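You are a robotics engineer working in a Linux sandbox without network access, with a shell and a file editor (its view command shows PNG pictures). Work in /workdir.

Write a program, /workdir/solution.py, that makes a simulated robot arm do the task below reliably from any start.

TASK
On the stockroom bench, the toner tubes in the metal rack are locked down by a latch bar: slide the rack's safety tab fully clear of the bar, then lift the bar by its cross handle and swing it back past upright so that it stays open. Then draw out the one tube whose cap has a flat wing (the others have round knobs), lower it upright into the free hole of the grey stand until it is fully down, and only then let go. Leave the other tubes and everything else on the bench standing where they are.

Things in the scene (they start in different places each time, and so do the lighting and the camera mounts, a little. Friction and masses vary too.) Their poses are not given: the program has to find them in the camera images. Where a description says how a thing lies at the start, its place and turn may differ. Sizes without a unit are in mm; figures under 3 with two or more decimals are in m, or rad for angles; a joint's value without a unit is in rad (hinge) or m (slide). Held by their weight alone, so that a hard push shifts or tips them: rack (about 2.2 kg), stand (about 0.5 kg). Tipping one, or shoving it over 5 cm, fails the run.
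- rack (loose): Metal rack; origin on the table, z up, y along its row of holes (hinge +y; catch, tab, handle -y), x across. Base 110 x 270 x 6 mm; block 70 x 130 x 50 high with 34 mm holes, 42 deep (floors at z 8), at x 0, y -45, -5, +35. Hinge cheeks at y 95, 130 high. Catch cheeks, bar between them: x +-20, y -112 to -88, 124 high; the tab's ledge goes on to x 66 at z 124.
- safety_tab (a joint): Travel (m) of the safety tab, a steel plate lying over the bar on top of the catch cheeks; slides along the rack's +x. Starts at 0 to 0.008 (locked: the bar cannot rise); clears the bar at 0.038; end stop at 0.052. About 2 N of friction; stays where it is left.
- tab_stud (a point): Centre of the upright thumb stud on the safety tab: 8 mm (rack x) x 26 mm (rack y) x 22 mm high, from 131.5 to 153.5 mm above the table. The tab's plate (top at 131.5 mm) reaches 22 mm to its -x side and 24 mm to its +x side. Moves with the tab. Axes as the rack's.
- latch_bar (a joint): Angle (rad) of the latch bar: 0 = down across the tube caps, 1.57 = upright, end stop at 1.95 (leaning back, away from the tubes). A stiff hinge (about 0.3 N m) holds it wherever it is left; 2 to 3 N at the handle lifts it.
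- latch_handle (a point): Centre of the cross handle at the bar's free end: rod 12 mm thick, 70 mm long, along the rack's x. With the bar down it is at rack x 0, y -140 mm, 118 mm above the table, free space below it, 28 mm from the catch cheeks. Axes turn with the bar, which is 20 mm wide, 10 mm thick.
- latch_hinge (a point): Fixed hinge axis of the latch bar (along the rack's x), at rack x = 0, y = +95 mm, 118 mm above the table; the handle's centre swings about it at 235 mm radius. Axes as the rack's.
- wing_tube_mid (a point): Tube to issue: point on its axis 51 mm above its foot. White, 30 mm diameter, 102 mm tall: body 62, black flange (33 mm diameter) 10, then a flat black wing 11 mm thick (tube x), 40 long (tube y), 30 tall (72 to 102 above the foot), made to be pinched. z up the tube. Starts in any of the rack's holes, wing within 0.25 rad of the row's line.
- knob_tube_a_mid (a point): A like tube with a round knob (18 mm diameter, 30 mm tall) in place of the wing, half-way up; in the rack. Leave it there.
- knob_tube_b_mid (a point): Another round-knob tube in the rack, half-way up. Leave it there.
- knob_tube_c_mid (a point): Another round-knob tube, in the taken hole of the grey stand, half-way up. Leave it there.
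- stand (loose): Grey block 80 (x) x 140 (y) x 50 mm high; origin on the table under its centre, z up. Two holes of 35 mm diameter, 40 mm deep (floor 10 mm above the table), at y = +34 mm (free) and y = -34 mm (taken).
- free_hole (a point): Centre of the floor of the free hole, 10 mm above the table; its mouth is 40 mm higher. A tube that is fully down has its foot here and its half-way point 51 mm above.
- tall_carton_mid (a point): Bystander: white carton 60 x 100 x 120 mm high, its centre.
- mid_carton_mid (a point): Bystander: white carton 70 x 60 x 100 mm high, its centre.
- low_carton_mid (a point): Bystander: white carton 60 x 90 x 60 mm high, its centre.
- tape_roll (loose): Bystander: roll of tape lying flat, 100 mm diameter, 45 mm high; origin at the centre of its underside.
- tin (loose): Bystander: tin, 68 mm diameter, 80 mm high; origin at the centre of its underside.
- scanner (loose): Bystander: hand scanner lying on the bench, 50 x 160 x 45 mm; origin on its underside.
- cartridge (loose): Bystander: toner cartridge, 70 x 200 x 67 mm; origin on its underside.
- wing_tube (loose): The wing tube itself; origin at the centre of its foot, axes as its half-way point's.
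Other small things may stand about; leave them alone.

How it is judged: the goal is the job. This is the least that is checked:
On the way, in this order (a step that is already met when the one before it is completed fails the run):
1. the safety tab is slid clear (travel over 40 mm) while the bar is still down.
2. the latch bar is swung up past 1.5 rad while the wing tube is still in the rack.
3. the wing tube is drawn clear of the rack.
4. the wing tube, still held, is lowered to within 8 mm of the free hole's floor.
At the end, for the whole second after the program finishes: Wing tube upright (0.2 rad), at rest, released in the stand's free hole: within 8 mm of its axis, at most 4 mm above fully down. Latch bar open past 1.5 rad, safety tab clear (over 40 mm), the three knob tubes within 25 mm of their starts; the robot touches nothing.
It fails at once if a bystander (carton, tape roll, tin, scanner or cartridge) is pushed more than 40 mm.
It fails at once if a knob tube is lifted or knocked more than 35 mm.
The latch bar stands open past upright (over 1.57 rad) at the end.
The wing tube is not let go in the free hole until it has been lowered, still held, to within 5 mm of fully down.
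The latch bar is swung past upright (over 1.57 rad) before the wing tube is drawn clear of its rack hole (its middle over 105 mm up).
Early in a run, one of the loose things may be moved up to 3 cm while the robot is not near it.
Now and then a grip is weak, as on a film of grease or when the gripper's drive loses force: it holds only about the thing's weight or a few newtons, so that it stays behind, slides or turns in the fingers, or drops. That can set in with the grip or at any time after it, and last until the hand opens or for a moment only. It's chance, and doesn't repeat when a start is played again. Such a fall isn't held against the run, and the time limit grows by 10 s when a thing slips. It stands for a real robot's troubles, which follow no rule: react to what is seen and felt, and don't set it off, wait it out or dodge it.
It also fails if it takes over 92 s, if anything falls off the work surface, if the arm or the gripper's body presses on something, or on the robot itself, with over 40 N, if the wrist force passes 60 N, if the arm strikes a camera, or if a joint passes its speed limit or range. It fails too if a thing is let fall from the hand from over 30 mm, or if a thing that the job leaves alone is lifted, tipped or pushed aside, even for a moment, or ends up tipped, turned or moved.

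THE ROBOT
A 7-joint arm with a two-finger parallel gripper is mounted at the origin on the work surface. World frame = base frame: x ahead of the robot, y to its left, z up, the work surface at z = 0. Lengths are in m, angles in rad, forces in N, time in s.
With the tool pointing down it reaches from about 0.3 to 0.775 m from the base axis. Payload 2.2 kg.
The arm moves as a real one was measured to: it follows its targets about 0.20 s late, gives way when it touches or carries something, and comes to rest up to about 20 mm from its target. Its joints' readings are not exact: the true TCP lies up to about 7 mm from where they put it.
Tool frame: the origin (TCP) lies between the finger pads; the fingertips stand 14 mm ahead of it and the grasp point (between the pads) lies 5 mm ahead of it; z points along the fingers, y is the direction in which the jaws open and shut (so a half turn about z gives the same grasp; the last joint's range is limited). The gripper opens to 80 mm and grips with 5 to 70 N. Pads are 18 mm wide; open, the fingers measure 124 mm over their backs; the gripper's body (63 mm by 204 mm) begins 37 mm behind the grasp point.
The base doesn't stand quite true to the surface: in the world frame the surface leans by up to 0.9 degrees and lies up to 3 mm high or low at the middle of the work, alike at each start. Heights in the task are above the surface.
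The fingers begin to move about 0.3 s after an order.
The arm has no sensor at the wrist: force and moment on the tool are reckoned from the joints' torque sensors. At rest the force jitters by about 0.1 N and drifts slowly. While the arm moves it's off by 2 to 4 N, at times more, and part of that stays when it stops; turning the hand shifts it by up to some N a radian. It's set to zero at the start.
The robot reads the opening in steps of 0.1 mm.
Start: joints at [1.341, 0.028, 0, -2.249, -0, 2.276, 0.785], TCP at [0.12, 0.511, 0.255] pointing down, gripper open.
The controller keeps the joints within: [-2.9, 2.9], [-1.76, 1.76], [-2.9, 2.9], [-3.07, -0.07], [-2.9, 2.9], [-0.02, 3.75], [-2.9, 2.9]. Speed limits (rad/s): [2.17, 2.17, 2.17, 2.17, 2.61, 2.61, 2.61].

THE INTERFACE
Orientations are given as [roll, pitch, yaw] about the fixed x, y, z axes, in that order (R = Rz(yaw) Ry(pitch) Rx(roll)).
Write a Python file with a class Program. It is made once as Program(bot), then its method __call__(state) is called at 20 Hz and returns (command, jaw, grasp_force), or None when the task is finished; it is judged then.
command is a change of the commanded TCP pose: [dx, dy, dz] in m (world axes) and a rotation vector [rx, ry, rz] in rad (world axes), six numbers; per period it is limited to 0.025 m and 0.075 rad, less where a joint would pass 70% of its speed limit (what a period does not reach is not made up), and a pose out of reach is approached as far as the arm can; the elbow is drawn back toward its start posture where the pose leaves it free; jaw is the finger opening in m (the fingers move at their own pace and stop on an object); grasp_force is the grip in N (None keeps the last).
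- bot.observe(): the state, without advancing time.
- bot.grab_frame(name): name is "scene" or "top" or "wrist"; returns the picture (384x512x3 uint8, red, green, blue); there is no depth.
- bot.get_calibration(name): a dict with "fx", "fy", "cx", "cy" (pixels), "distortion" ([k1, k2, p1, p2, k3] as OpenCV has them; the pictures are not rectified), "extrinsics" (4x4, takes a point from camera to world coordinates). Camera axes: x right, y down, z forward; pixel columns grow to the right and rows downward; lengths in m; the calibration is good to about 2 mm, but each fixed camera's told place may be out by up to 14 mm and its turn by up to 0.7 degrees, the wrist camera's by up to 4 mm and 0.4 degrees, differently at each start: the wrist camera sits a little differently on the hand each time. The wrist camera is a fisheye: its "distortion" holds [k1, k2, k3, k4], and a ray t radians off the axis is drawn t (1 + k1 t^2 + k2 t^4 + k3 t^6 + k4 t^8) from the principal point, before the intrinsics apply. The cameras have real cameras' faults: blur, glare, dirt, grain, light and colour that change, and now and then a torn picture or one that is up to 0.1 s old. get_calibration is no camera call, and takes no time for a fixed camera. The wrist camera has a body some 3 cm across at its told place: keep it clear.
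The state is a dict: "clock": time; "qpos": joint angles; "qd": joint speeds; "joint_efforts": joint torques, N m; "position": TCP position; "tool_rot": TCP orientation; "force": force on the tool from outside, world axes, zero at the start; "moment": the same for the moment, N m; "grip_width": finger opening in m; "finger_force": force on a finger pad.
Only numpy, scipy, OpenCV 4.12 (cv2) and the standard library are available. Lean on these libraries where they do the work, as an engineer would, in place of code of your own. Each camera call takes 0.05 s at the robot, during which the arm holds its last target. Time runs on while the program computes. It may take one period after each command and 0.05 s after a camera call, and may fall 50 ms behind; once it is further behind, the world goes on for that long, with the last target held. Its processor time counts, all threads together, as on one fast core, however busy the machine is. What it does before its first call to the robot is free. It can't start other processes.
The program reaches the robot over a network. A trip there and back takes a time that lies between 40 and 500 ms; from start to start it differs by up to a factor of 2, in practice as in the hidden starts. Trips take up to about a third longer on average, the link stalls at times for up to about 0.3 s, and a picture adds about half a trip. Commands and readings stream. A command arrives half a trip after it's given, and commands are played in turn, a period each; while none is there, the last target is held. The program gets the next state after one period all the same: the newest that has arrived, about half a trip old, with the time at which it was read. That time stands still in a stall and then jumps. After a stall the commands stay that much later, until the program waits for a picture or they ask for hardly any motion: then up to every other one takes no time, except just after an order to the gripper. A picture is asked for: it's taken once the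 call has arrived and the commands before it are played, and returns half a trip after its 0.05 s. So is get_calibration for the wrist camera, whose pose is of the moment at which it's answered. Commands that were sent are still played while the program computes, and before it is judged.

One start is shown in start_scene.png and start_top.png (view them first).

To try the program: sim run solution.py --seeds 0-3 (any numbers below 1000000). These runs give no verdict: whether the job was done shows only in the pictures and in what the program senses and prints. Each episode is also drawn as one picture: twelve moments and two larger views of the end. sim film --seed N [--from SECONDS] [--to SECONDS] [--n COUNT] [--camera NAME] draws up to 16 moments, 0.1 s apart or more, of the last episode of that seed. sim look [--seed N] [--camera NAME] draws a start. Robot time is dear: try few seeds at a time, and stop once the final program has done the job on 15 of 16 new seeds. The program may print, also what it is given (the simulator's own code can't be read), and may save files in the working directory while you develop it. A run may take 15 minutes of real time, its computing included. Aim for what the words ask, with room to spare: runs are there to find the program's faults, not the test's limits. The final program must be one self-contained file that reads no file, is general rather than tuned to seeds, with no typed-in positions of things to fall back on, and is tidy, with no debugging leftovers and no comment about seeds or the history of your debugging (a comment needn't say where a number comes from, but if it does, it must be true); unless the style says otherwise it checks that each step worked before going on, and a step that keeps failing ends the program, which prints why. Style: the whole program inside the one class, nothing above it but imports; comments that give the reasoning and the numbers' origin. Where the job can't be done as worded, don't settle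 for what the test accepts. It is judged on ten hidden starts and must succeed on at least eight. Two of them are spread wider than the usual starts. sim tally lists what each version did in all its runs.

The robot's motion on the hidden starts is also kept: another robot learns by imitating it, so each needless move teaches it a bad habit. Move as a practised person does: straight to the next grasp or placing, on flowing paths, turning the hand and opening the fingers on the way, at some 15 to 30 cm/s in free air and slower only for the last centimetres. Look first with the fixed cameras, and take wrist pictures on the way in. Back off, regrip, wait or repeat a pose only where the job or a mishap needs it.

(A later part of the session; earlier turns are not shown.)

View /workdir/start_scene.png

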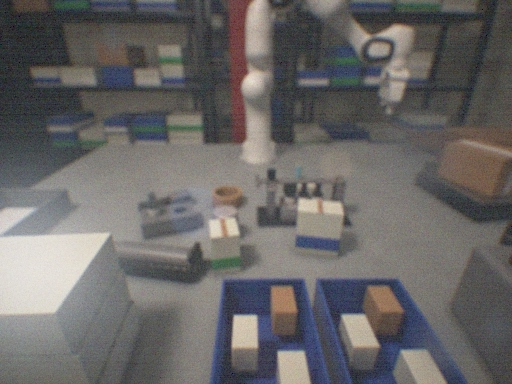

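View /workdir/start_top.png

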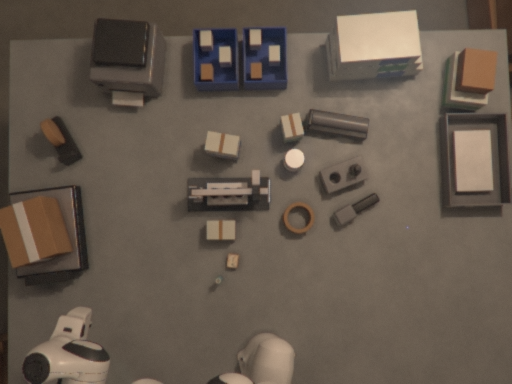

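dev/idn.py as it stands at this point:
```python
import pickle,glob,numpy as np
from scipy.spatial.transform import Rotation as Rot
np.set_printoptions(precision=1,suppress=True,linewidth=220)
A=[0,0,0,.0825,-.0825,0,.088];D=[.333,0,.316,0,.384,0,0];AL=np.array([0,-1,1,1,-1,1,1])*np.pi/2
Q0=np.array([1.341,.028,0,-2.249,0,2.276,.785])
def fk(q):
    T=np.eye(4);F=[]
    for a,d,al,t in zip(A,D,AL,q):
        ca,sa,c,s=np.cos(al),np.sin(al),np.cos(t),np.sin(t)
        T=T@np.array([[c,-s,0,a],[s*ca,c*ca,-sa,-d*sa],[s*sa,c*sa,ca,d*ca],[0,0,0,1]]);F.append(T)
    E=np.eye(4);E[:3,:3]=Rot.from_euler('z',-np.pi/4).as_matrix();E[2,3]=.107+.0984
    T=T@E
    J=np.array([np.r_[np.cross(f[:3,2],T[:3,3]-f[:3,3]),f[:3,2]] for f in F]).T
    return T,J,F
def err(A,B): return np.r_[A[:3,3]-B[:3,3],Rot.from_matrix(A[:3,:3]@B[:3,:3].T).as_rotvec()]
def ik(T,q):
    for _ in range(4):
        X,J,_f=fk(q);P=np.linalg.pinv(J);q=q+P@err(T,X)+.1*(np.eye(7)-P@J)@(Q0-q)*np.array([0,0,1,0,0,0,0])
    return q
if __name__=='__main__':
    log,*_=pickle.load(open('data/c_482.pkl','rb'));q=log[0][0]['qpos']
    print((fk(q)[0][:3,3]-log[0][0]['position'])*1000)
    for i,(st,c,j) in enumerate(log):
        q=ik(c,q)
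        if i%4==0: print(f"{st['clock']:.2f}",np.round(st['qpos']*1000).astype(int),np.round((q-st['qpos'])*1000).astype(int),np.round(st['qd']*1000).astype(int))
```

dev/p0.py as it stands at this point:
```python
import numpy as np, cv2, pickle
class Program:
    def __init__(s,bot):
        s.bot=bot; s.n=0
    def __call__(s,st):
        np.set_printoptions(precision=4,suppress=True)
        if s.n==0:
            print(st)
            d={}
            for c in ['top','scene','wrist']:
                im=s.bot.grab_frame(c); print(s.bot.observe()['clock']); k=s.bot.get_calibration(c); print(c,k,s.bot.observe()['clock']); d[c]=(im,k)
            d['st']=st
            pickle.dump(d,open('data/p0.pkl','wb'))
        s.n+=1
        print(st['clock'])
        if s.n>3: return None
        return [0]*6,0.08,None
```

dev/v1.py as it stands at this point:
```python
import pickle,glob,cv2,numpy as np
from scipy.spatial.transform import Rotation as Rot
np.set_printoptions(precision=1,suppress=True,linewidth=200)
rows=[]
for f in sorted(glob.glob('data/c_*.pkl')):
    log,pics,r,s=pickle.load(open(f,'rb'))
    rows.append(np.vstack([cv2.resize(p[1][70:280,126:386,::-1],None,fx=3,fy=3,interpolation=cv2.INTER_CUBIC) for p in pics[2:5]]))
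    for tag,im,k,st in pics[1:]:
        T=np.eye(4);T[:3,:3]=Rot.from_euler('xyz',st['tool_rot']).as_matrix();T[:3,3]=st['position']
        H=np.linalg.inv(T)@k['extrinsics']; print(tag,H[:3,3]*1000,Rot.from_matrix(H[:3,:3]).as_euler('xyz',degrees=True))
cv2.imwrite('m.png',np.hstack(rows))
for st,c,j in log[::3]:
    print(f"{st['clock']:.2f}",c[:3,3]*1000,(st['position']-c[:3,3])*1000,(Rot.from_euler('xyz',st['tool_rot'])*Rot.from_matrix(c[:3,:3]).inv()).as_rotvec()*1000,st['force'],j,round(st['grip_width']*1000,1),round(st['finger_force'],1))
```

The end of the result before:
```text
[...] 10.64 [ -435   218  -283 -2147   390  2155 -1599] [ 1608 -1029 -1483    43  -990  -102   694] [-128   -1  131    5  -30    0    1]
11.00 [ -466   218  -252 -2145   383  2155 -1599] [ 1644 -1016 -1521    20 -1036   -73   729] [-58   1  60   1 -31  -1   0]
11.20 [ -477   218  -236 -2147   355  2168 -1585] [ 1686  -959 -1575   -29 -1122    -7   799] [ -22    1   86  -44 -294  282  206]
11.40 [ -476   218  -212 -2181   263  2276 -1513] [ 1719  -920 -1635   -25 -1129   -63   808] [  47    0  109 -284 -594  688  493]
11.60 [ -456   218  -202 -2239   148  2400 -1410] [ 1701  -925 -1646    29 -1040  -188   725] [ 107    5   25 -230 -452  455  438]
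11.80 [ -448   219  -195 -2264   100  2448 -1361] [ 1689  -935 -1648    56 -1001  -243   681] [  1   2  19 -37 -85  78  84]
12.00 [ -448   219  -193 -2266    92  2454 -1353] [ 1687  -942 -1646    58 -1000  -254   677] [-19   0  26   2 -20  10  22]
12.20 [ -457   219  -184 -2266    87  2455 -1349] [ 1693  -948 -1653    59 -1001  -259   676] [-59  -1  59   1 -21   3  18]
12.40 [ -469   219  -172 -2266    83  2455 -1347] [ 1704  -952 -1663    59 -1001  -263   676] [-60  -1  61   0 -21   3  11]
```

```bash
cd /workdir; cat > dev/arm.py <<'E'
import sys; sys.path.insert(0,'dev')
from idn import *
from scipy.optimize import least_squares
KQ=np.array([40,30,50,25,35,25,10.]);DQ=np.array([4,6,5,5,3,2,1.])
MS=[(2,[.03,.03,-.07],3.2),(3,[-.05,.1,.03],3.6),(4,[0,.04,-.1],1.8),(5,[.06,0,0],1.7),(6,[0,0,.11],1.6)]
class Arm:
    def __init__(s,q,p): s.q=q.copy();s.qc=q.copy();s.v=np.zeros(7);s.p=p;s.buf=[q.copy()]*3;s.z=np.zeros(7);s.ext=lambda T:np.zeros(6)
    def step(s,T):
        p=s.p
        for k in range(2):
            X,J,_=fk(s.qc);P=np.linalg.pinv(J);s.qc=s.qc+P@err(T,X)+(k==0)*p[7]*(np.eye(7)-P@J)@(Q0-s.qc)
        s.buf=s.buf[1:]+[s.qc]; qc=s.buf[0]*p[13]+s.buf[1]*(1-p[13])
        X,J,F=fk(s.q);M=np.eye(7)*.1
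        for i,c,m in MS:
            c=F[i][:3,:3]@c+F[i][:3,3];Z=np.array([f[:3,2] for f in F]);O=np.array([f[:3,3] for f in F]);Jc=np.cross(Z,c-O);Jc[i+1:]=0;M+=m*Jc@Jc.T
        K=np.diag(KQ)+J.T@np.diag([p[8]*100]*3+[p[9]*10]*3)@J;Dm=np.diag(DQ)*p[12]+J.T@np.diag([p[10]*10]*3+[p[11]]*3)@J
        s.K=K;s.J=J
        h=.0125
        for _ in range(4):
            v=s.v
            for it in range(3):
                Fv=np.diag(p[:7]/(np.abs(v)+.003))
                v=np.linalg.solve(M+h*(Dm+Fv),M@s.v+h*(K@(qc-s.q)+J.T@s.ext(X)))
            s.v=v;s.q=s.q+h*v
        return fk(s.q)[0]
def res(p):
    r=[]
    for log in logs:
        a=Arm(log[0][0]['qpos'],p)
        for (st,c,j),(s2,_,_) in zip(log[1:-1],log[2:]):
            for k in range(max(1,round((s2['clock']-st['clock'])/.05))):
                if k: a.p=p.copy();a.p[7]=0
                X=a.step(c);a.p=p
            r.append(np.r_[err(X,fk(s2['qpos'])[0])*[1000,1000,1000,150,150,150],(a.q[2]-s2['qpos'][2])*20])
    return np.array(r).ravel()
if __name__=='__main__':
    from multiprocessing import Pool
    logs=[pickle.load(open(f,'rb'))[0] for f in sorted(glob.glob('data/c_*'))]
    p=np.array([1,1,.8,1,.8,.4,.4,.02,4,1.5,3.7,2,1,.3])
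    with Pool(4) as P: o=least_squares(res,p,diff_step=.02,max_nfev=14,x_scale=p,workers=P.map,loss='soft_l1')
    np.set_printoptions(precision=3);print(o.x,o.fun.reshape(-1,7).std(0));np.save('data/arm.npy',o.x)
    a=Arm(logs[0][100][0]['qpos'],o.x);a.step(fk(a.q)[0]);print(np.linalg.inv((a.J@np.linalg.inv(a.K)@a.J.T)[:3,:3]))
E
time OMP_NUM_THREADS=1 python3 dev/arm.py
```

```text
[ 0.339  0.715 -0.281  1.316  1.143  0.916  0.758  0.124  4.744  2.961  7.246  5.53   1.267  1.068] [1.606 2.683 2.024 0.804 0.725 0.598 4.021]
[[ 840.385   23.332 -170.003]
 [  23.332  588.732  -19.3  ]
 [-170.003  -19.3    728.205]]

real	1m14.671s
user	3m33.101s
sys	0m0.143s
```

```bash
cd /workdir; cat > dev/vis.py <<'E'
from types import SimpleNamespace

import cv2
import numpy as np
from scipy.spatial.transform import Rotation


class Program:
    # ------------------------------------------------------------------ geometry

    @staticmethod
    def pose(place=(0, 0, 0), turn=(0, 0, 0)):
        """4x4 pose from a place and a rotation vector."""
        T = np.eye(4)
        T[:3, :3] = cv2.Rodrigues(np.array(turn, float))[0]
        T[:3, 3] = place
        return T

    @staticmethod
    def put(T, points):
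        """Points of frame T, in its parent frame."""
        return np.asarray(points, float) @ T[:3, :3].T + T[:3, 3]

    @staticmethod
    def local(T, points):
        """Points of the parent frame, in frame T."""
        return (np.asarray(points, float) - T[:3, 3]) @ T[:3, :3]

    @staticmethod
    def gap(A, B):
        """Shift and rotation vector, in world axes, that take pose B to pose A."""
        return np.r_[A[:3, 3] - B[:3, 3], Rotation.from_matrix(A[:3, :3] @ B[:3, :3].T).as_rotvec()]

    def moved(self, T, step):
        """Pose T after a shift and a rotation about its own origin, in world axes."""
        out = self.pose(T[:3, 3] + step[:3], step[3:] if len(step) > 3 else (0, 0, 0))
        out[:3, :3] = out[:3, :3] @ T[:3, :3]
        return out

    @staticmethod
    def grid(x=(0,), y=(0,), z=(0,)):
        return np.stack(np.meshgrid(x, y, z), -1).reshape(-1, 3).astype(float)

    # -------------------------------------------------------------------- shapes

    def prism(self, outline, heights, shade, smooth=False, frame=None):
        """Convex solid over a counter-clockwise outline, with its edges cut into short pieces.

        shade is -1 for a solid darker than its surroundings, +1 for a lighter one, 0 for unknown.
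        """
        T = np.eye(4) if frame is None else frame
        low, high = (np.c_[outline, np.full(len(outline), z)].astype(float) for z in heights)
        up = np.array([0, 0, 1.0])
        sides = np.cross(np.roll(low, -1, 0) - low, up)
        sides /= np.linalg.norm(sides, axis=1, keepdims=True)
        pieces, sharp = [], []
        for i in range(len(low)):
            for a, b, face1, face2, crease in ((low[i - 1], low[i], sides[i - 1], -up, True),
                                               (high[i - 1], high[i], sides[i - 1], up, True),
                                               (low[i], high[i], sides[i - 1], sides[i], not smooth)):
                length = np.linalg.norm(b - a)
                if length > 2:
                    cuts = np.linspace(a, b, int(np.ceil(length / (12 if length > 20 else 5))) + 1)
                    pieces += [(p, q, face1, face2) for p, q in zip(cuts, cuts[1:])]
                    sharp += [crease] * (len(cuts) - 1)
        pieces = np.array(pieces)
        corners = self.put(T, np.vstack([low, high]))
        normals = np.vstack([sides, up, -up]) @ T[:3, :3].T
        return SimpleNamespace(corners=corners, normals=normals, offsets=(corners @ normals.T).max(0),
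                               ends=self.put(T, pieces[:, :2]), faces=pieces[:, 2:] @ T[:3, :3].T,
                               sharp=np.array(sharp), shade=shade)

    def box(self, x, y, z, shade=0, frame=None):
        return self.prism([(x[0], y[0]), (x[1], y[0]), (x[1], y[1]), (x[0], y[1])], z, shade, False, frame)

    def cylinder(self, y, radius, z, shade=0, frame=None):
        a = np.linspace(0, 2 * np.pi, 24 if radius > 10 else 12, endpoint=False)
        return self.prism(np.c_[radius * np.cos(a), y + radius * np.sin(a)], z, shade, True, frame)

    def placed(self, T, solids):
        """The solids moved by T."""
        R = T[:3, :3]
        return [SimpleNamespace(corners=self.put(T, s.corners), normals=s.normals @ R.T,
                                offsets=s.offsets + s.normals @ R.T @ T[:3, 3], ends=self.put(T, s.ends),
                                faces=s.faces @ R.T, sharp=s.sharp, shade=s.shade) for s in solids]

    # -------------------------------------------------------------- wrist camera

    def fisheye(self, q):
        """Pixels of points given in the wrist camera's frame."""
        lens = self.lens
        r = np.hypot(q[..., 0], q[..., 1]) + 1e-6
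        t = np.arctan2(r, q[..., 2])
        k1, k2, k3, k4 = map(float, lens["distortion"][:4])
        u = t * t
        s = t * (1 + u * (k1 + u * (k2 + u * (k3 + u * k4)))) / r
        return np.stack([lens["fx"] * s * q[..., 0] + lens["cx"], lens["fy"] * s * q[..., 1] + lens["cy"]], -1)

    @staticmethod
    def sample(image, pixels):
        flat = np.float32(pixels).reshape(len(pixels), -1, 2)
        return cv2.remap(image, flat, None, cv2.INTER_LINEAR).reshape(pixels.shape[:-1] + image.shape[2:])

    def make_view(self, picture, hand, opening):
        """A wrist picture prepared for edge fitting, with the hand's own outline masked."""
        grey = cv2.GaussianBlur(np.float32(cv2.cvtColor(picture, cv2.COLOR_RGB2GRAY)), (0, 0), 0.6)
        # Slopes are taken relative to the local brightness, which makes them alike in any light.
        level = cv2.blur(grey, (21, 21)) + 15
        slope = np.dstack([cv2.Scharr(grey, -1, *d) / (32 * level) for d in ((1, 0), (0, 1))])
        view = SimpleNamespace(grey=grey, slope=slope, hand=hand, camera=hand @ self.mount,
                               clear=np.ones_like(grey))
        half = self.pose((0, opening / 2, 0))
        for T, solids in ((hand, self.palm), (hand @ half, self.finger),
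                          (hand @ self.pose(turn=(0, 0, np.pi)) @ half, self.finger)):
            self.mask(view, T, solids)
        return view

    def pixels(self, view, T, points):
        return self.fisheye(self.put(np.linalg.inv(view.camera) @ T, points))

    def mask(self, view, T, solids):
        """Leave the part of the picture that the solids cover out of later fits."""
        for s in solids:
            hull = cv2.convexHull(np.int32(np.round(self.pixels(view, T, s.ends.reshape(-1, 3)))))
            cv2.fillConvexPoly(view.clear, hull, 0)
            cv2.polylines(view.clear, [hull], True, 0, 3)

    def edges(self, view, T, solids, screens=()):
        """The edge pieces that the camera would see of solids at T: ends, image normals, shades."""
        eye = self.local(T, view.camera[:3, 3])
        ends, inside, shade, owner = [], [], [], []
        for i, s in enumerate(solids):
            facing = (np.einsum("nfk,nk->nf", s.faces, eye - s.ends[:, 0]) > 0).sum(1)
            seen = (facing == 1) | ((facing == 2) & s.sharp)
            ends.append(s.ends[seen])
            inside.append(np.tile(s.corners.mean(0), (seen.sum(), 1)))
            shade.append(np.where(facing[seen] == 1, s.shade, 0))
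            owner.append(np.full(seen.sum(), i))
        ends, inside, shade, owner = map(np.concatenate, (ends, inside, shade, owner))
        middle = ends.mean(1)
        seen = np.ones(len(ends), bool)
        for i, s in enumerate([*solids, *screens]):
            # Clip each line of sight against the solid's faces; a remaining stretch means it is hidden.
            rate = (middle - eye) @ s.normals.T + 1e-9
            at = (s.offsets - 0.1 - s.normals @ eye) / rate
            seen &= (owner == i) | (np.where(rate < 0, at, 0).max(1) >= np.where(rate > 0, at, 1).min(1))
        ends, middle, inside = ends[seen], middle[seen], inside[seen]
        uv = self.pixels(view, T, np.stack([ends[:, 0], ends[:, 1], middle, 0.99 * middle + 0.01 * inside]))
        along = uv[1] - uv[0]
        length = np.linalg.norm(along, axis=1, keepdims=True) + 1e-9
        normal = along[:, ::-1] * (1, -1) / length
        normal *= np.where(((uv[3] - uv[2]) * normal).sum(1, keepdims=True) < 0, -1, 1)  # inward
        long = length[:, 0] > 1
        return ends[long], normal[long], shade[seen][long]

    @staticmethod
    def strength(slope, shade):
        """Edge evidence from 0 to 1; it saturates so that a few glints cannot outvote many faint edges."""
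        s = np.where(shade == 0, np.abs(slope), np.maximum(slope * shade, -0.3 * slope * shade))
        return s * s / (s * s + 0.025 ** 2)

    def search(self, view, solids, poses, shifts=((0, 0, 0),), blur=1.0, screens=()):
        """The best-supported of the poses, each tried with all the shifts (in its own axes)."""
        slope = cv2.GaussianBlur(view.slope, (0, 0), blur)
        best = (-1, poses[0])
        for T in poses:
            ends, normal, shade = self.edges(view, T, solids, screens)
            if not len(ends):
                continue
            C = np.linalg.inv(view.camera) @ T
            uv = self.fisheye(np.float32(self.put(C, ends.mean(1))) + np.float32(shifts @ C[:3, :3].T)[:, None])
            g = self.sample(slope, uv)
            across = g[..., 0] * normal[:, 0] + g[..., 1] * normal[:, 1]
            # Only slopes that run the same way as the model's edge count.
            aligned = (across ** 2 / (g[..., 0] ** 2 + g[..., 1] ** 2 + 1e-9)) ** 2
            clear = self.sample(view.clear, uv)
            score = (self.strength(across, shade) * aligned * clear).sum(1) / (0.7 * clear.sum(1) + 0.3 * len(ends))
            if score.max() > best[0]:
                best = (score.max(), T @ self.pose(shifts[score.argmax()]))
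        return best

    def fit(self, view, solids, start, slack, screens=()):
        """Pull the solids' edges onto the picture's; returns the pose and the share of edges found.

        slack is how far the pose may be expected to differ from start: three shifts and three turns
        in its own axes. It is a robust Gauss-Newton fit with a window that narrows from 3 pixels to 1.
        """
        slack = np.maximum(slack, 1e-6)
        x = np.zeros(6)
        reach = np.arange(-6, 6.01, 0.5)
        for window in (3, 2, 1.5, 1.2, 1):
            T = start @ self.pose(x[:3], x[3:])
            if window in (3, 1.5):
                ends, normal, shade = self.edges(view, T, solids, screens)
                if len(ends) < 4:
                    return start, 0.0
                middle, rows = ends.mean(1), np.arange(len(ends))
                spots = ends[:, :1] + np.array([0.15, 0.5, 0.85])[:, None] * (ends[:, 1:] - ends[:, :1])
            uv = self.pixels(view, T, spots)
            clear = self.sample(view.clear, uv).min(1) > 0.5
            g = self.sample(view.slope, uv[:, :, None] + reach[:, None] * normal[:, None, None]).mean(1)
            across = (g * normal[:, None]).sum(2)
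            size, evidence = np.abs(across), self.strength(across, shade[:, None])
            peak = (size[:, 1:-1] >= size[:, :-2]) & (size[:, 1:-1] > size[:, 2:])
            merit = (evidence * np.sqrt(size) * np.exp(-0.25 * (reach / window) ** 2))[:, 1:-1] * peak
            k = merit.argmax(1) + 1
            a, b, c = (size[rows, k + d] for d in (-1, 0, 1))
            miss = reach[k] + np.clip(0.25 * (c - a) / (2 * b - a - c + 1e-9), -0.25, 0.25)
            trust = evidence[rows, k] * clear * peak[rows, k - 1]
            here = self.pixels(view, T, middle)
            J = np.stack([((self.pixels(view, T @ self.pose(d[:3], d[3:]), middle) - here) * normal).sum(1)
                          for d in 1e-4 * np.eye(6)], 1) / 1e-4
            step = np.zeros(6)
            for _ in range(3):
                weight = 2 * trust / (1 + ((miss - J @ step) / window) ** 2) ** 2
                step = np.linalg.solve(J.T @ (weight[:, None] * J) + np.diag(slack ** -2),
                                       J.T @ (weight * miss) - x / slack ** 2)
            x += step
        found = (np.abs(miss - J @ step) < 1) & (trust > 0.25)
        return start @ self.pose(x[:3], x[3:]), found.sum() / max(clear.sum(), 8)

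    def build(self):
        box, cyl = self.box, self.cylinder
        self.palm = [box((-30, 16), (y, y + 26), (-70, -37)) for y in range(-104, 104, 26)]
        self.finger = [box((-9, 9), (0, 13), (-5, 14)), box((-10, 10), (5, 22), (-20, -3)), box((-10, 10), (8, 27), (-40, -15))]
        self.pad = [box((-8.7, 8.7), (0, 8.5), (-4, 13.5), -1)]
        self.frame = [box((-55, 55), (-135, 135), (5, 6), -1), box((-35, 35), (-70, 60), (6, 50), 1), box((20, 66), (-112, -88), (123, 124), 1)]
        self.bar = [box((-10, 10), (-232, 8), (-5, 5), 1), cyl(-235, 6, (-35, 35), 0, self.pose(turn=(0, np.pi / 2, 0)))]
        self.tab = [box((-22, 24), (-113, -87), (126, 131.5), -1), box((-4, 4), (-113, -87), (131.5, 153.5), -1)]
        self.caps = [cyl(y, 16.5, (70, 80), -1) for y in (-45, -5, 35)]
        self.stand_shape = [box((-40, 40), (-70, 70), (0, 50)), cyl(34, 17.5, (50, 50.01), -1), cyl(-34, 15, (50, 72)), cyl(-34, 16.5, (72, 82), -1), cyl(-34, 9, (82, 112), -1)]
E
cat > dev/tv.py <<'E'
import sys; sys.path.insert(0,'dev')
from vis import *
import pickle,glob,time
np.set_printoptions(precision=1,suppress=True,linewidth=200)
def H(st): return P.pose(st['position']*1000,Rotation.from_euler('xyz',st['tool_rot']).as_rotvec())
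P=Program();P.build()
d=pickle.load(open('data/p0.pkl','rb'));P.lens=d['wrist'][1];E=P.lens['extrinsics'].copy();E[:3,3]*=1000;M0=np.linalg.inv(H(d['st']))@E
def draw(im,v,T,sol,box=(126,50,386,280),k=3):
    o=cv2.resize(im[box[1]:box[3],box[0]:box[2],::-1],None,fx=k,fy=k,interpolation=cv2.INTER_CUBIC)
    e,n,s=P.edges(v,T,sol);uv=P.pixels(v,T,e.mean(1));c=P.sample(v.clear,uv)
    for p,cc in zip((uv-box[:2]+.5)*k-.5,c): cv2.circle(o,tuple(np.int32(p*8)),10,(0,0,255) if cc>.5 else (255,0,0),-1,cv2.LINE_AA,3)
    return o
def calib(im):
    P.mount=M0;v=P.make_view(im,np.eye(4),80);v.clear[:]=1
    pads=P.placed(P.pose((0,40,0)),P.pad);pads+=P.placed(P.pose(turn=(0,0,np.pi)),pads)
    r=np.arange(-4,4.1,1);sc,T=P.search(v,pads,[np.eye(4)],P.grid(r,r,r),.6)
    T,q=P.fit(v,pads,T,[3,3,3,0,0,0]);o=draw(im,v,T,pads,(170,215,330,265),5)
    P.mount=np.linalg.inv(T)@M0
    return T[:3,3],q,o
if __name__=='__main__':
    R=[calib(cv2.imread(f'looks/wr_{i}.png')[...,::-1].copy()) for i in range(32)]
    for r in R:print(r[0],round(r[1],2),end=' | ')
    print('\n',np.mean([r[0] for r in R],0),np.std([r[0] for r in R],0))
    cv2.imwrite('m2.png',np.vstack([np.hstack([R[i][2],R[i+1][2]]) for i in range(0,6,2)]))
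    cols=[]
    for f in sorted(glob.glob('data/c_*.pkl')):
        log,pics,r,s=pickle.load(open(f,'rb'));r[:3,3]*=1000;s[:3,3]*=1000;print(calib(pics[1][1])[:2],r[:3,3],s[:3,3]);col=[]
        sol=P.frame+P.placed(P.pose((0,95,118)),P.bar)+P.caps+P.placed(P.pose((4,0,0)),P.tab)
        for tag,im,k,st in pics[2:]:
            t0=time.process_time();v=P.make_view(im,H(st),st['grip_width']*1000);g=np.arange(-60,61,4)
            so,T0=(P.stand_shape,s) if 'stand' in tag else (sol,r)
            sc,T=P.search(v,so,[T0@P.pose(turn=(0,0,a)) for a in (-.08,-.04,0,.04,.08)],P.grid(g,g));t1=time.process_time()
            T,q=P.fit(v,so,T,[5,5,5,.012,.012,.04])
            print(tag,round(sc,2),round(q,2),P.put(T,(0,34,50) if 'stand' in tag else (0,-100,118)),Rotation.from_matrix(T[:3,:3]).as_euler('zyx')*1000,round(t1-t0,2),round(time.process_time()-t1,3))
            if 'stand' not in tag: col.append(draw(im,v,T,so,(190,50,320,280),4))
        cols.append(np.hstack(col))
    cv2.imwrite('m.png',np.vstack(cols))
E
OMP_NUM_THREADS=1 python3 dev/tv.py
```

View /workdir/m.png

View /workdir/m2.png

```text
[-2.   0.9 -2.2] 0.75 | [-1.1 -3.3 -1. ] 0.73 | [-2.8 -0.  -0.1] 0.6 | [ 0.8 -0.1 -2.4] 0.72 | [ 0.5 -0.5  2.7] 0.72 | [2.9 0.3 1.4] 0.82 | [ 0.4  0.8 -3.8] 0.67 | [ 0.1 -1.6 -1.5] 0.73 | [-0.1 -2.  -1.7] 0.73 | [ 0.3  0.9 -1.7] 0.73 | [-2.3 -3.1  1.5] 0.68 | [-2.5  0.4  0.8] 0.73 | [ 2.3 -0.6 -2.9] 0.67 | [ 0.4  1.5 -2. ] 0.72 | [-1.   0.5 -1.3] 0.73 | [ 1.5 -4.  -2.8] 0.58 | [-1. -1. -3.] 0.72 | [ 3.  -1.5 -2.7] 0.72 | [-2.1 -0.  -3.9] 0.58 | [-1.  -2.7 -0.5] 0.68 | [ 0.7 -0.5 -2.1] 0.73 | [ 1.5 -0.6 -1.2] 0.67 | [-1.8 -0.1  0.7] 0.78 | [-0.1 -0.2 -3.6] 0.73 | [ 3.  -3.3  1.3] 0.65 | [-1.5 -2.8 -0.9] 0.68 | [-2.9 -1.3 -2.4] 0.62 | [0.1 1.8 0.7] 0.68 | [ 1.6 -2.5  1.5] 0.65 | [-2.   0.2 -2.5] 0.68 | [-1.7 -0.1  1.2] 0.73 | [ 2.7  2.  -0.4] 0.65 | 
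 [-0.1 -0.7 -1.1] [1.8 1.6 1.8]
(array([-1.2, -3.3, -1.1]), np.float64(0.7166666666666667)) [481.6 140.2   0. ] [ 555.4 -212.4    0. ]
tab_hi 0.53 0.7 [526.5  15.2 117.6] [294.4  -2.5 -10.6] 0.17 0.017
tab_lo 0.56 0.67 [528.6  17.8 120.5] [300.3 -11.8 -25.3] 0.13 0.016
handle 0.53 0.71 [526.6  17.1 117.5] [295.8  -5.5 -25.7] 0.14 0.016
stand_t 0.52 0.8 [ 575.2 -212.    55.8] [-263.9   -1.     3.5] 0.09 0.012
stand 0.57 0.84 [ 577.7 -211.9   54.9] [-261.3   -1.6   -6.6] 0.09 0.012
(array([-1.8,  0.9, -2.2]), np.float64(0.7)) [482.5 165.6   0. ] [ 421.8 -355.5    0. ]
tab_hi 0.57 0.77 [444.9  65.3 121.9] [-350.2    0.1  -27. ] 0.13 0.016
tab_lo 0.61 0.71 [445.8  66.2 120.4] [-352.2   -3.5  -24. ] 0.13 0.017
handle 0.51 0.7 [444.5  64.6 120.5] [-347.5    2.4  -37.7] 0.13 0.017
stand_t 0.48 0.77 [ 418.2 -334.    56.1] [-156.     5.5   -3.6] 0.06 0.009
stand 0.54 0.83 [ 422.3 -333.1   55.1] [-181.4    1.4    1.6] 0.07 0.009
```

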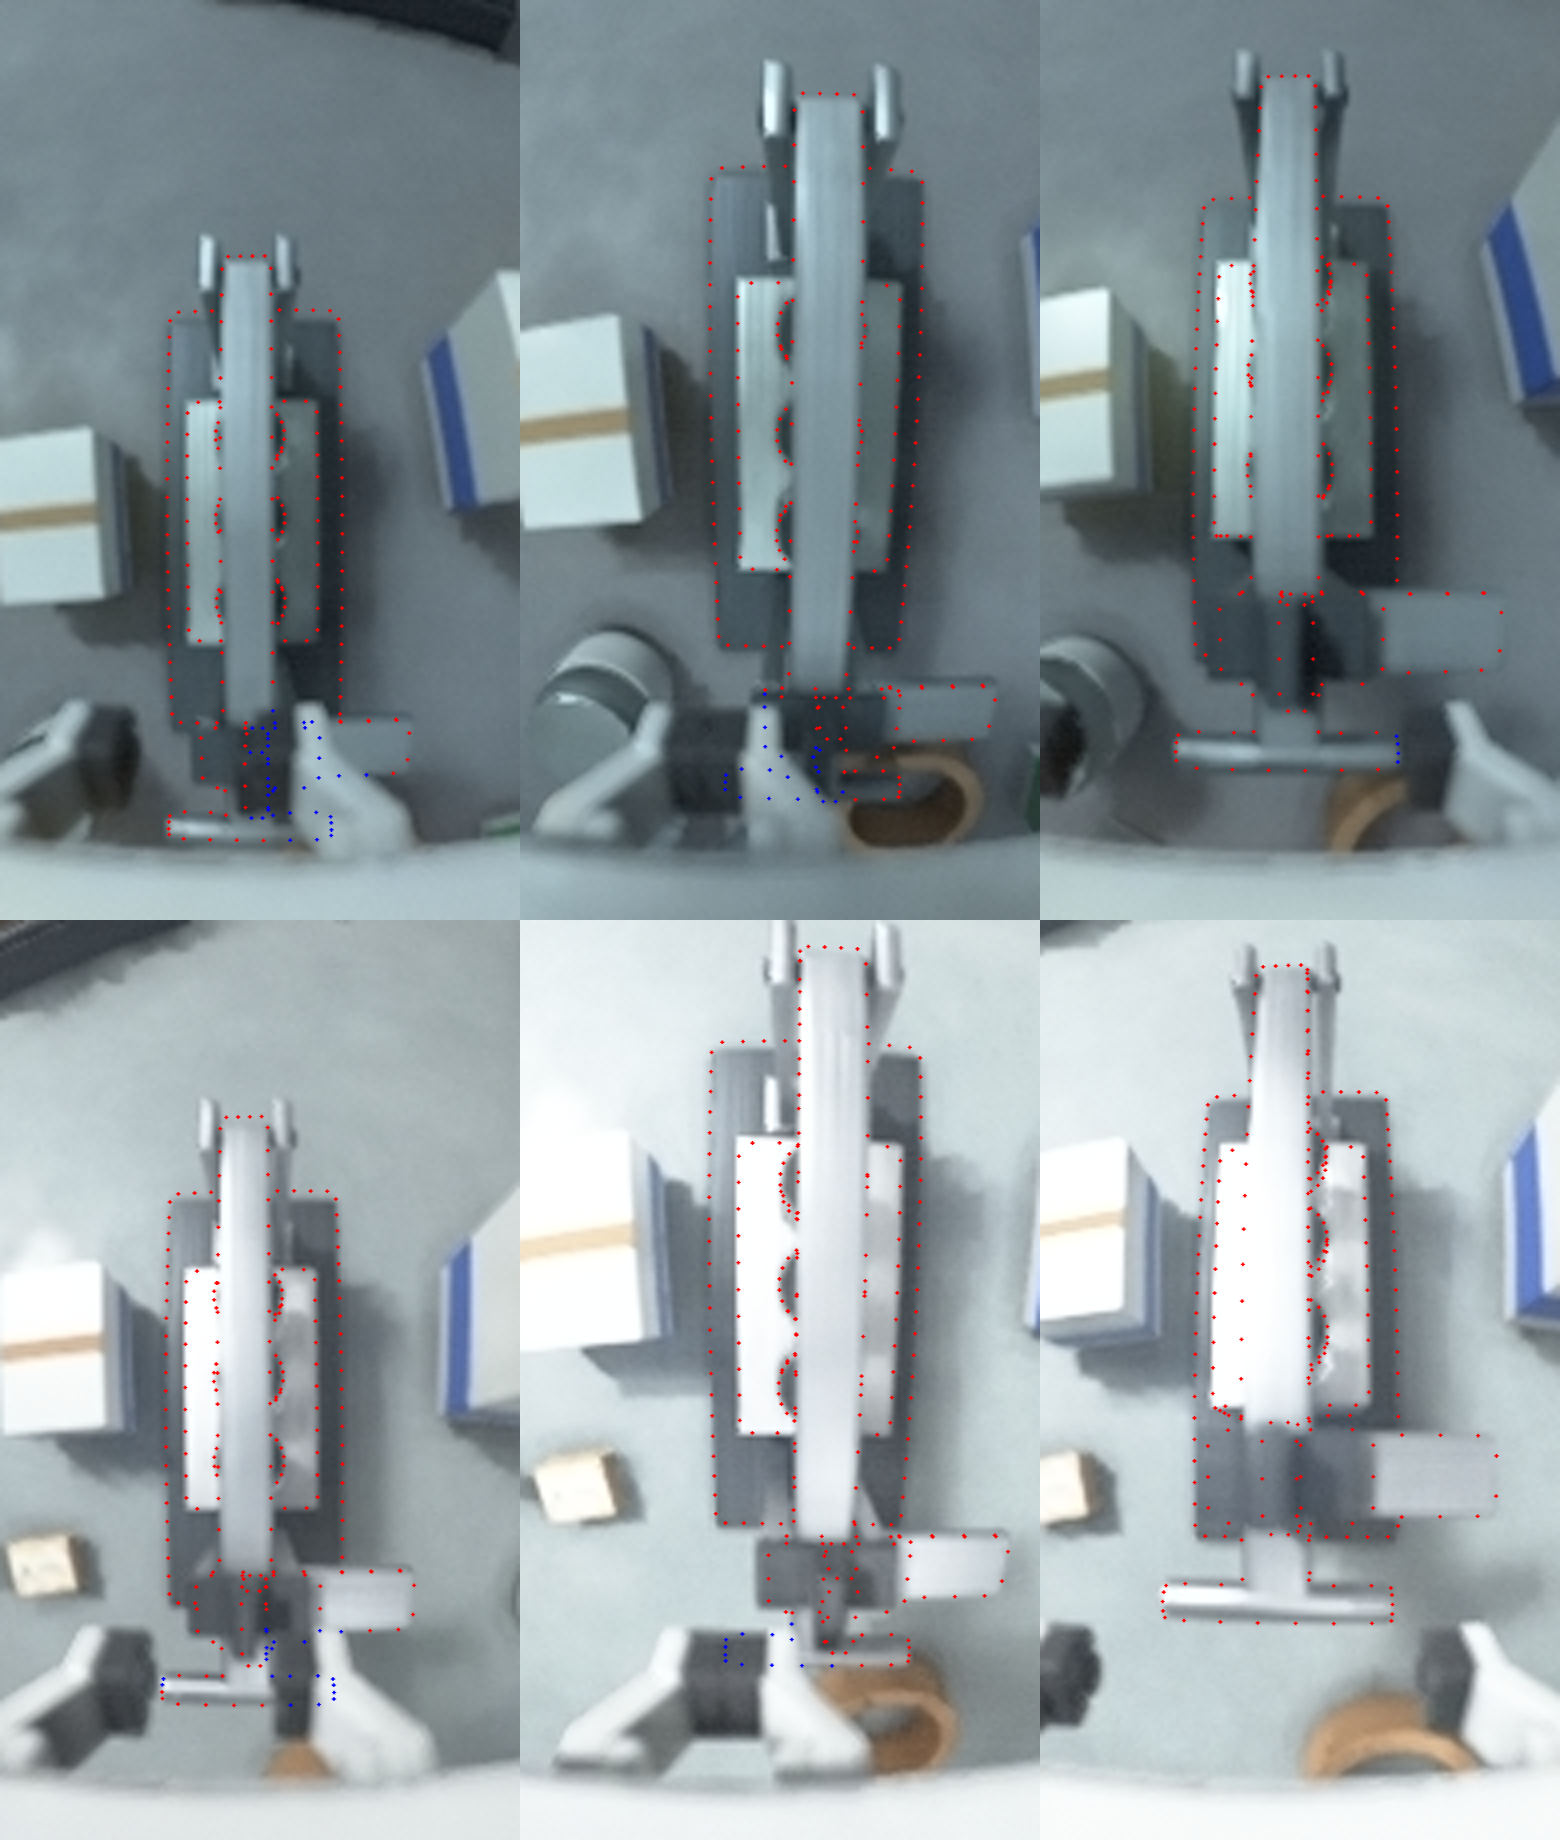

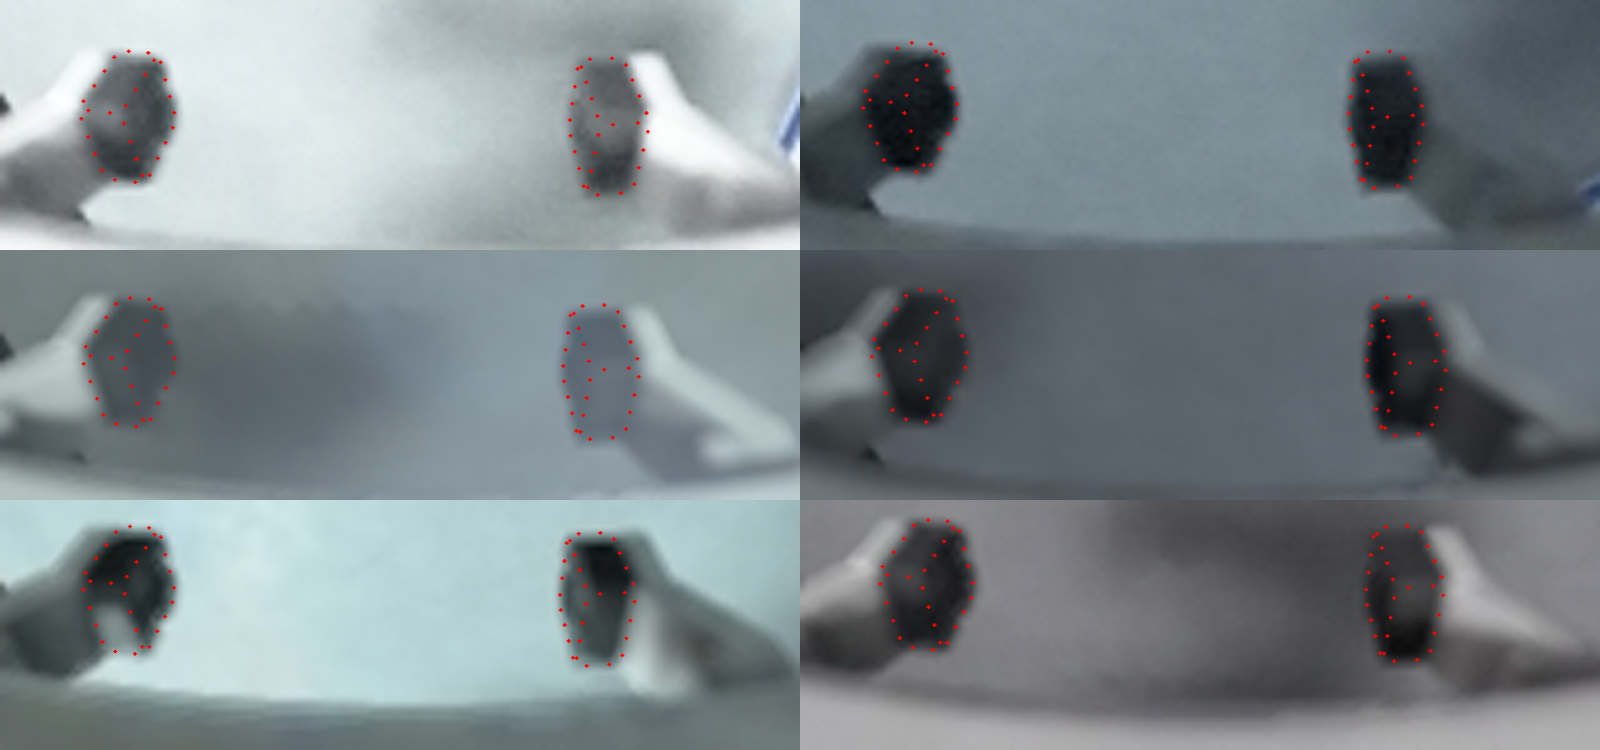

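```bash
cd /workdir; cat > dev/tv2.py <<'E'
from tv import *
W=[cv2.imread(f'looks/wr_{i}.png')[...,::-1].copy() for i in range(32)]
for th in (8.5,7.4,7.8):
    P.pad=[P.box((-8.5,8.5),(0,th),(-3.8,13.5),-1)];R=[calib(w) for w in W];print(th,np.mean([r[0] for r in R],0),np.mean([r[1] for r in R]),np.sort([np.linalg.norm(r[0]) for r in R])[-8:])
box=P.box
for by,be,ch in [((-135,135),8,0),((-140,130),8,0),((-138,132),8,0),((-140,130),5,0),((-140,130),10,0),((-140,130),6,1)]:
    P.frame[0]=box((-55,55),by,(5,6),-1);P.bar[0]=box((-10,10),(-232,be),(-5,5),1);print(by,be,ch)
    for f in sorted(glob.glob('data/c_*.pkl')):
        log,pics,r,s=pickle.load(open(f,'rb'));r[:3,3]*=1000;calib(pics[1][1])
        sol=P.frame+P.placed(P.pose((0,95,118)),P.bar)+P.caps+P.placed(P.pose((2,0,0)),P.tab)+[box(x,(83,107),(129,130),1) for x in ((-18,-12),(12,18)) if ch]
        for tag,im,k,st in pics[2:5]:
            v=P.make_view(im,H(st),st['grip_width']*1000);g=np.arange(-40,41,4)
            sc,T=P.search(v,sol,[r],P.grid(g,g));T,q=P.fit(v,sol,T,[5,5,5,.02,.02,.04])
            print('  ',round(q,2),P.put(T,(0,-100,118)),Rotation.from_matrix(T[:3,:3]).as_euler('xyz')*1000,end='')
        print()
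E
OMP_NUM_THREADS=1 python3 dev/tv2.py
```

```text
8.5 [-0.2 -0.7 -1.3] 0.7114583333333333 [4.  4.1 4.1 4.2 4.4 4.5 4.6 5.2]
7.4 [ 0.1 -0.7 -1.9] 0.6333333333333333 [4.2 4.5 4.5 4.6 4.6 4.8 5.2 5.5]
7.8 [ 0.1 -0.7 -1.7] 0.6677083333333333 [4.1 4.2 4.4 4.5 4.7 4.7 5.  5.3]
(-135, 135) 8 0
   0.74 [526.2  15.7 118.2] [-28.7  -0.1 293.8]   0.72 [527.4  18.7 120.7] [-52.2  -8.4 294.9]   0.69 [526.5  17.3 118.8] [-38.7   1.9 296.5]
   0.82 [444.5  65.9 122.1] [ -44.3  -14.1 -352. ]   0.76 [445.3  67.  120.3] [ -41.2  -17.3 -357. ]   0.71 [444.2  64.7 120.3] [ -45.5  -12.4 -348.4]
(-140, 130) 8 0
   0.78 [526.2  15.8 118.8] [-23.8   0.3 293.4]   0.7 [527.8  18.7 121. ] [-29.3  -4.9 297.7]   0.71 [526.2  17.  117. ] [-29.7   0.  293.9]
   0.81 [444.4  65.7 121.5] [ -28.2  -13.3 -352.3]   0.77 [445.4  66.7 119.9] [ -21.4  -14.5 -354.9]   0.72 [444.3  64.9 119.6] [ -30.   -11.9 -348.9]
(-138, 132) 8 0
   0.75 [526.1  15.9 118.8] [-25.2   0.1 293.4]   0.72 [527.4  19.1 121.4] [-41.   -6.5 295.9]   0.71 [526.4  17.2 118.1] [-36.8   1.4 295.3]
   0.82 [444.5  65.8 121.7] [ -34.4  -13.3 -352.3]   0.77 [445.4  66.6 119.9] [ -29.2  -15.2 -355.5]   0.73 [444.2  64.8 120.1] [ -38.3  -12.5 -348.5]
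(-140, 130) 5 0
   0.8 [526.2  15.7 118.7] [-22.4   0.2 293.4]   0.72 [527.9  18.5 120.6] [-28.8  -4.8 297.6]   0.7 [526.4  17.6 119. ] [-34.2   1.  296.4]
   0.83 [444.4  65.7 121.3] [ -28.4  -13.3 -352.4]   0.79 [445.4  66.7 119.9] [ -21.7  -15.  -354.9]   0.73 [444.3  64.9 119.5] [ -29.9  -11.9 -348.7]
(-140, 130) 10 0
   0.78 [526.   16.  119.4] [-24.7   0.7 292.6]   0.69 [527.9  18.8 121. ] [-28.9  -3.7 298. ]   0.71 [526.1  16.9 116.6] [-29.7  -0.8 293.2]
   0.81 [444.4  65.7 121.4] [ -27.8  -13.2 -353.1]   0.78 [445.5  66.5 119.8] [ -20.5  -14.6 -353.9]   0.72 [444.3  64.9 119.6] [ -29.9  -11.  -349.5]
(-140, 130) 6 1
   0.82 [526.2  15.7 119. ] [-23.    0.5 293.9]   0.69 [527.9  18.6 120.8] [-27.5  -3.6 297.5]   0.71 [526.5  17.6 119.2] [-34.7   1.3 297. ]
   0.83 [444.3  65.4 120.2] [ -24.9  -13.3 -352.9]   0.77 [445.4  66.5 119.7] [ -19.9  -14.4 -355.2]   0.72 [444.3  64.8 119.1] [ -30.1  -13.  -347.3]
```

```bash
cd /workdir; sed -i 's/@(Q0-s.qc)$/@((Q0-s.qc)*np.array([0,0,1,0,0,0,0]))/' dev/arm.py; cat > dev/arm2.py <<'E'
import arm
from arm import *
arm.logs=[pickle.load(open(f,'rb'))[0] for f in sorted(glob.glob('data/c_*'))]
p0=np.array([.8,1,.8,1,.8,.5,.5,.04,4,1.5,3.7,2,1,.5])
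def r2(x): return np.r_[res(p0*np.exp(x-1)),(x-1)*8]
if __name__=='__main__':
    from multiprocessing import Pool
    with Pool(4) as P: o=least_squares(r2,np.ones(14),diff_step=.03,max_nfev=12,workers=P.map,loss='soft_l1',f_scale=3)
    p=p0*np.exp(o.x-1);np.set_printoptions(precision=3);print(p,res(p).reshape(-1,7).std(0));np.save('data/arm.npy',p)
    a=Arm(arm.logs[0][100][0]['qpos'],p);a.step(fk(a.q)[0]);print(np.linalg.inv((a.J@np.linalg.inv(a.K)@a.J.T)[:3,:3]))
E
cat > dev/ctl.py <<'E'
from arm import *
p=np.load('data/arm.npy')
def hand(x,yaw,t=.3):
    T=np.eye(4);T[:3,:3]=Rot.from_euler('xz',[t,yaw]).as_matrix()@np.array([[0,1,0],[1,0,0],[0,0,-1]]);T[:3,3]=x/1000;return T
def path(pts,sp):
    o=[pts[0]]
    for a,b,v in zip(pts,pts[1:],sp):o+=list(np.linspace(a,b,int(np.linalg.norm(b-a)/v*20)+2)[1:])
    o=np.array([o[0]]*7+o+[o[-1]]*7);w=np.hanning(10)[1:-1];w/=w.sum();return np.array([np.convolve(c,w,'valid') for c in o.T]).T
def trial(a):
    (ki,c,kp,ff),seed=a;rg=np.random.default_rng(seed);yaw=rg.uniform(-.35,.35)
    A=np.array([rg.uniform(450,650),rg.uniform(50,300),270]);B=np.array([rg.uniform(400,630),rg.uniform(-350,-150),200])
    q=np.array([.3,0,-.2,-2.2,0,2.2,-.4])
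    for _ in range(3):q=ik(hand(A,yaw),q)
    r=Arm(q,p);X=fk(q)[0];b=np.zeros(3);f1=f2=A.copy();hist=[A]*8;C=B+[rg.normal()*8,15+rg.normal()*8,-40]
    P1=list(path([A,B],[280]))+[B]*9;P2=list(path([B,C,C-[0,0,14]],[100,50]));out=[];ef=0;Rb=np.zeros(3);prev=A;z=np.zeros(7)
    for i,ref in enumerate(P1+P2+[P2[-1]]*30):
        f1=f1+(ref-f1)*.42;f2=f2+(f1-f2)*.42;hist=hist[1:]+[f2];x=X[:3,3]*1000
        seg=hist[-3]-hist[-6];u=np.clip((x-hist[-6])@seg/(seg@seg+1e-9),0,1);e=hist[-6]+u*seg-x
        n=np.linalg.norm(e);b=b+.05*(ki*e+c*e/max(n,1));ef=e
        _,J,_=fk(r.q);dq=np.linalg.pinv(J)@np.r_[(ref-prev)/1000,0,0,0];prev=ref
        z=np.clip(z+(dq+np.linalg.pinv(J)@np.r_[e/1000*.05*ff*.5,0,0,0])/.004,-1,1)
        K=np.diag(KQ)+J.T@np.diag([400]*3+[15]*3)@J;d=J@np.linalg.solve(K,z*[.6,.7,.6,.7,.6,.4,.4])*(ff>0)
        T=hand(ref+b+kp*ef+d[:3]*1000,yaw);Rb+=.05*1.5*err(T,X)[3:];T[:3,:3]=Rot.from_rotvec(Rb+d[3:]).as_matrix()@T[:3,:3]
        X=r.step(T);k=i-len(P1)-len(P2)
        if k in(0,4,8,12,20,29):out.append(np.linalg.norm((x-ref)[:2]))
    return out
from multiprocessing import Pool
np.set_printoptions(precision=2)
with Pool(4) as P:
  for g in [(0,0,0,0),(2.5,0,0,0),(4,0,.5,0),(3,4,.5,0),(4,4,1,0),(4,8,1,0),(6,4,1.5,0),(2.5,0,.5,.01),(2.5,0,.5,1),(3,2,1,1)]:
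    o=np.array(P.map(trial,[(g,s) for s in range(20)]));print(g,o.mean(0),o.max(0))
E
export OMP_NUM_THREADS=1; python3 dev/arm2.py; python3 dev/ctl.py
```

```text
[1.245 0.757 0.296 1.08  1.145 0.703 0.539 0.037 3.55  2.484 4.771 5.352 1.24  1.106] [1.391 2.229 1.15  0.606 0.549 0.768 0.902]
[[ 711.45    23.341 -173.879]
 [  23.341  468.095  -20.2  ]
 [-173.879  -20.2    604.526]]
(0, 0, 0, 0) [2.92 2.63 2.5  2.6  2.83 2.93] [4.17 3.53 3.3  3.36 3.59 3.72]
(2.5, 0, 0, 0) [2.98 2.27 1.79 1.07 0.49 0.47] [4.94 3.99 3.1  2.14 2.   2.04]
(4, 0, 0.5, 0) [2.13 1.67 0.57 0.37 0.32 0.24] [3.61 2.68 1.14 0.74 0.64 0.74]
(3, 4, 0.5, 0) [2.06 1.67 0.48 0.53 0.57 0.49] [3.84 2.9  1.07 1.03 1.   0.92]
(4, 4, 1, 0) [3.12 0.73 1.24 1.29 1.27 1.22] [4.69 1.64 2.44 2.5  2.   1.72]
(4, 8, 1, 0) [3.94 1.02 2.24 1.79 2.06 2.37] [5.52 2.18 3.68 3.3  3.2  3.28]
(6, 4, 1.5, 0) [3.71 6.37 4.3  6.59 4.18 8.98] [10.07 19.83 10.85 15.98  9.31 32.99]
(2.5, 0, 0.5, 0.01) [1.08 0.9  0.69 0.61 0.42 0.39] [2.19 1.67 1.47 1.34 1.7  1.79]
(2.5, 0, 0.5, 1) [0.86 0.89 0.58 0.49 0.31 0.33] [1.79 1.6  1.36 1.08 1.37 1.53]
(3, 2, 1, 1) [1.56 0.76 0.98 0.66 0.68 0.57] [2.75 1.54 1.84 1.41 1.37 0.87]
```

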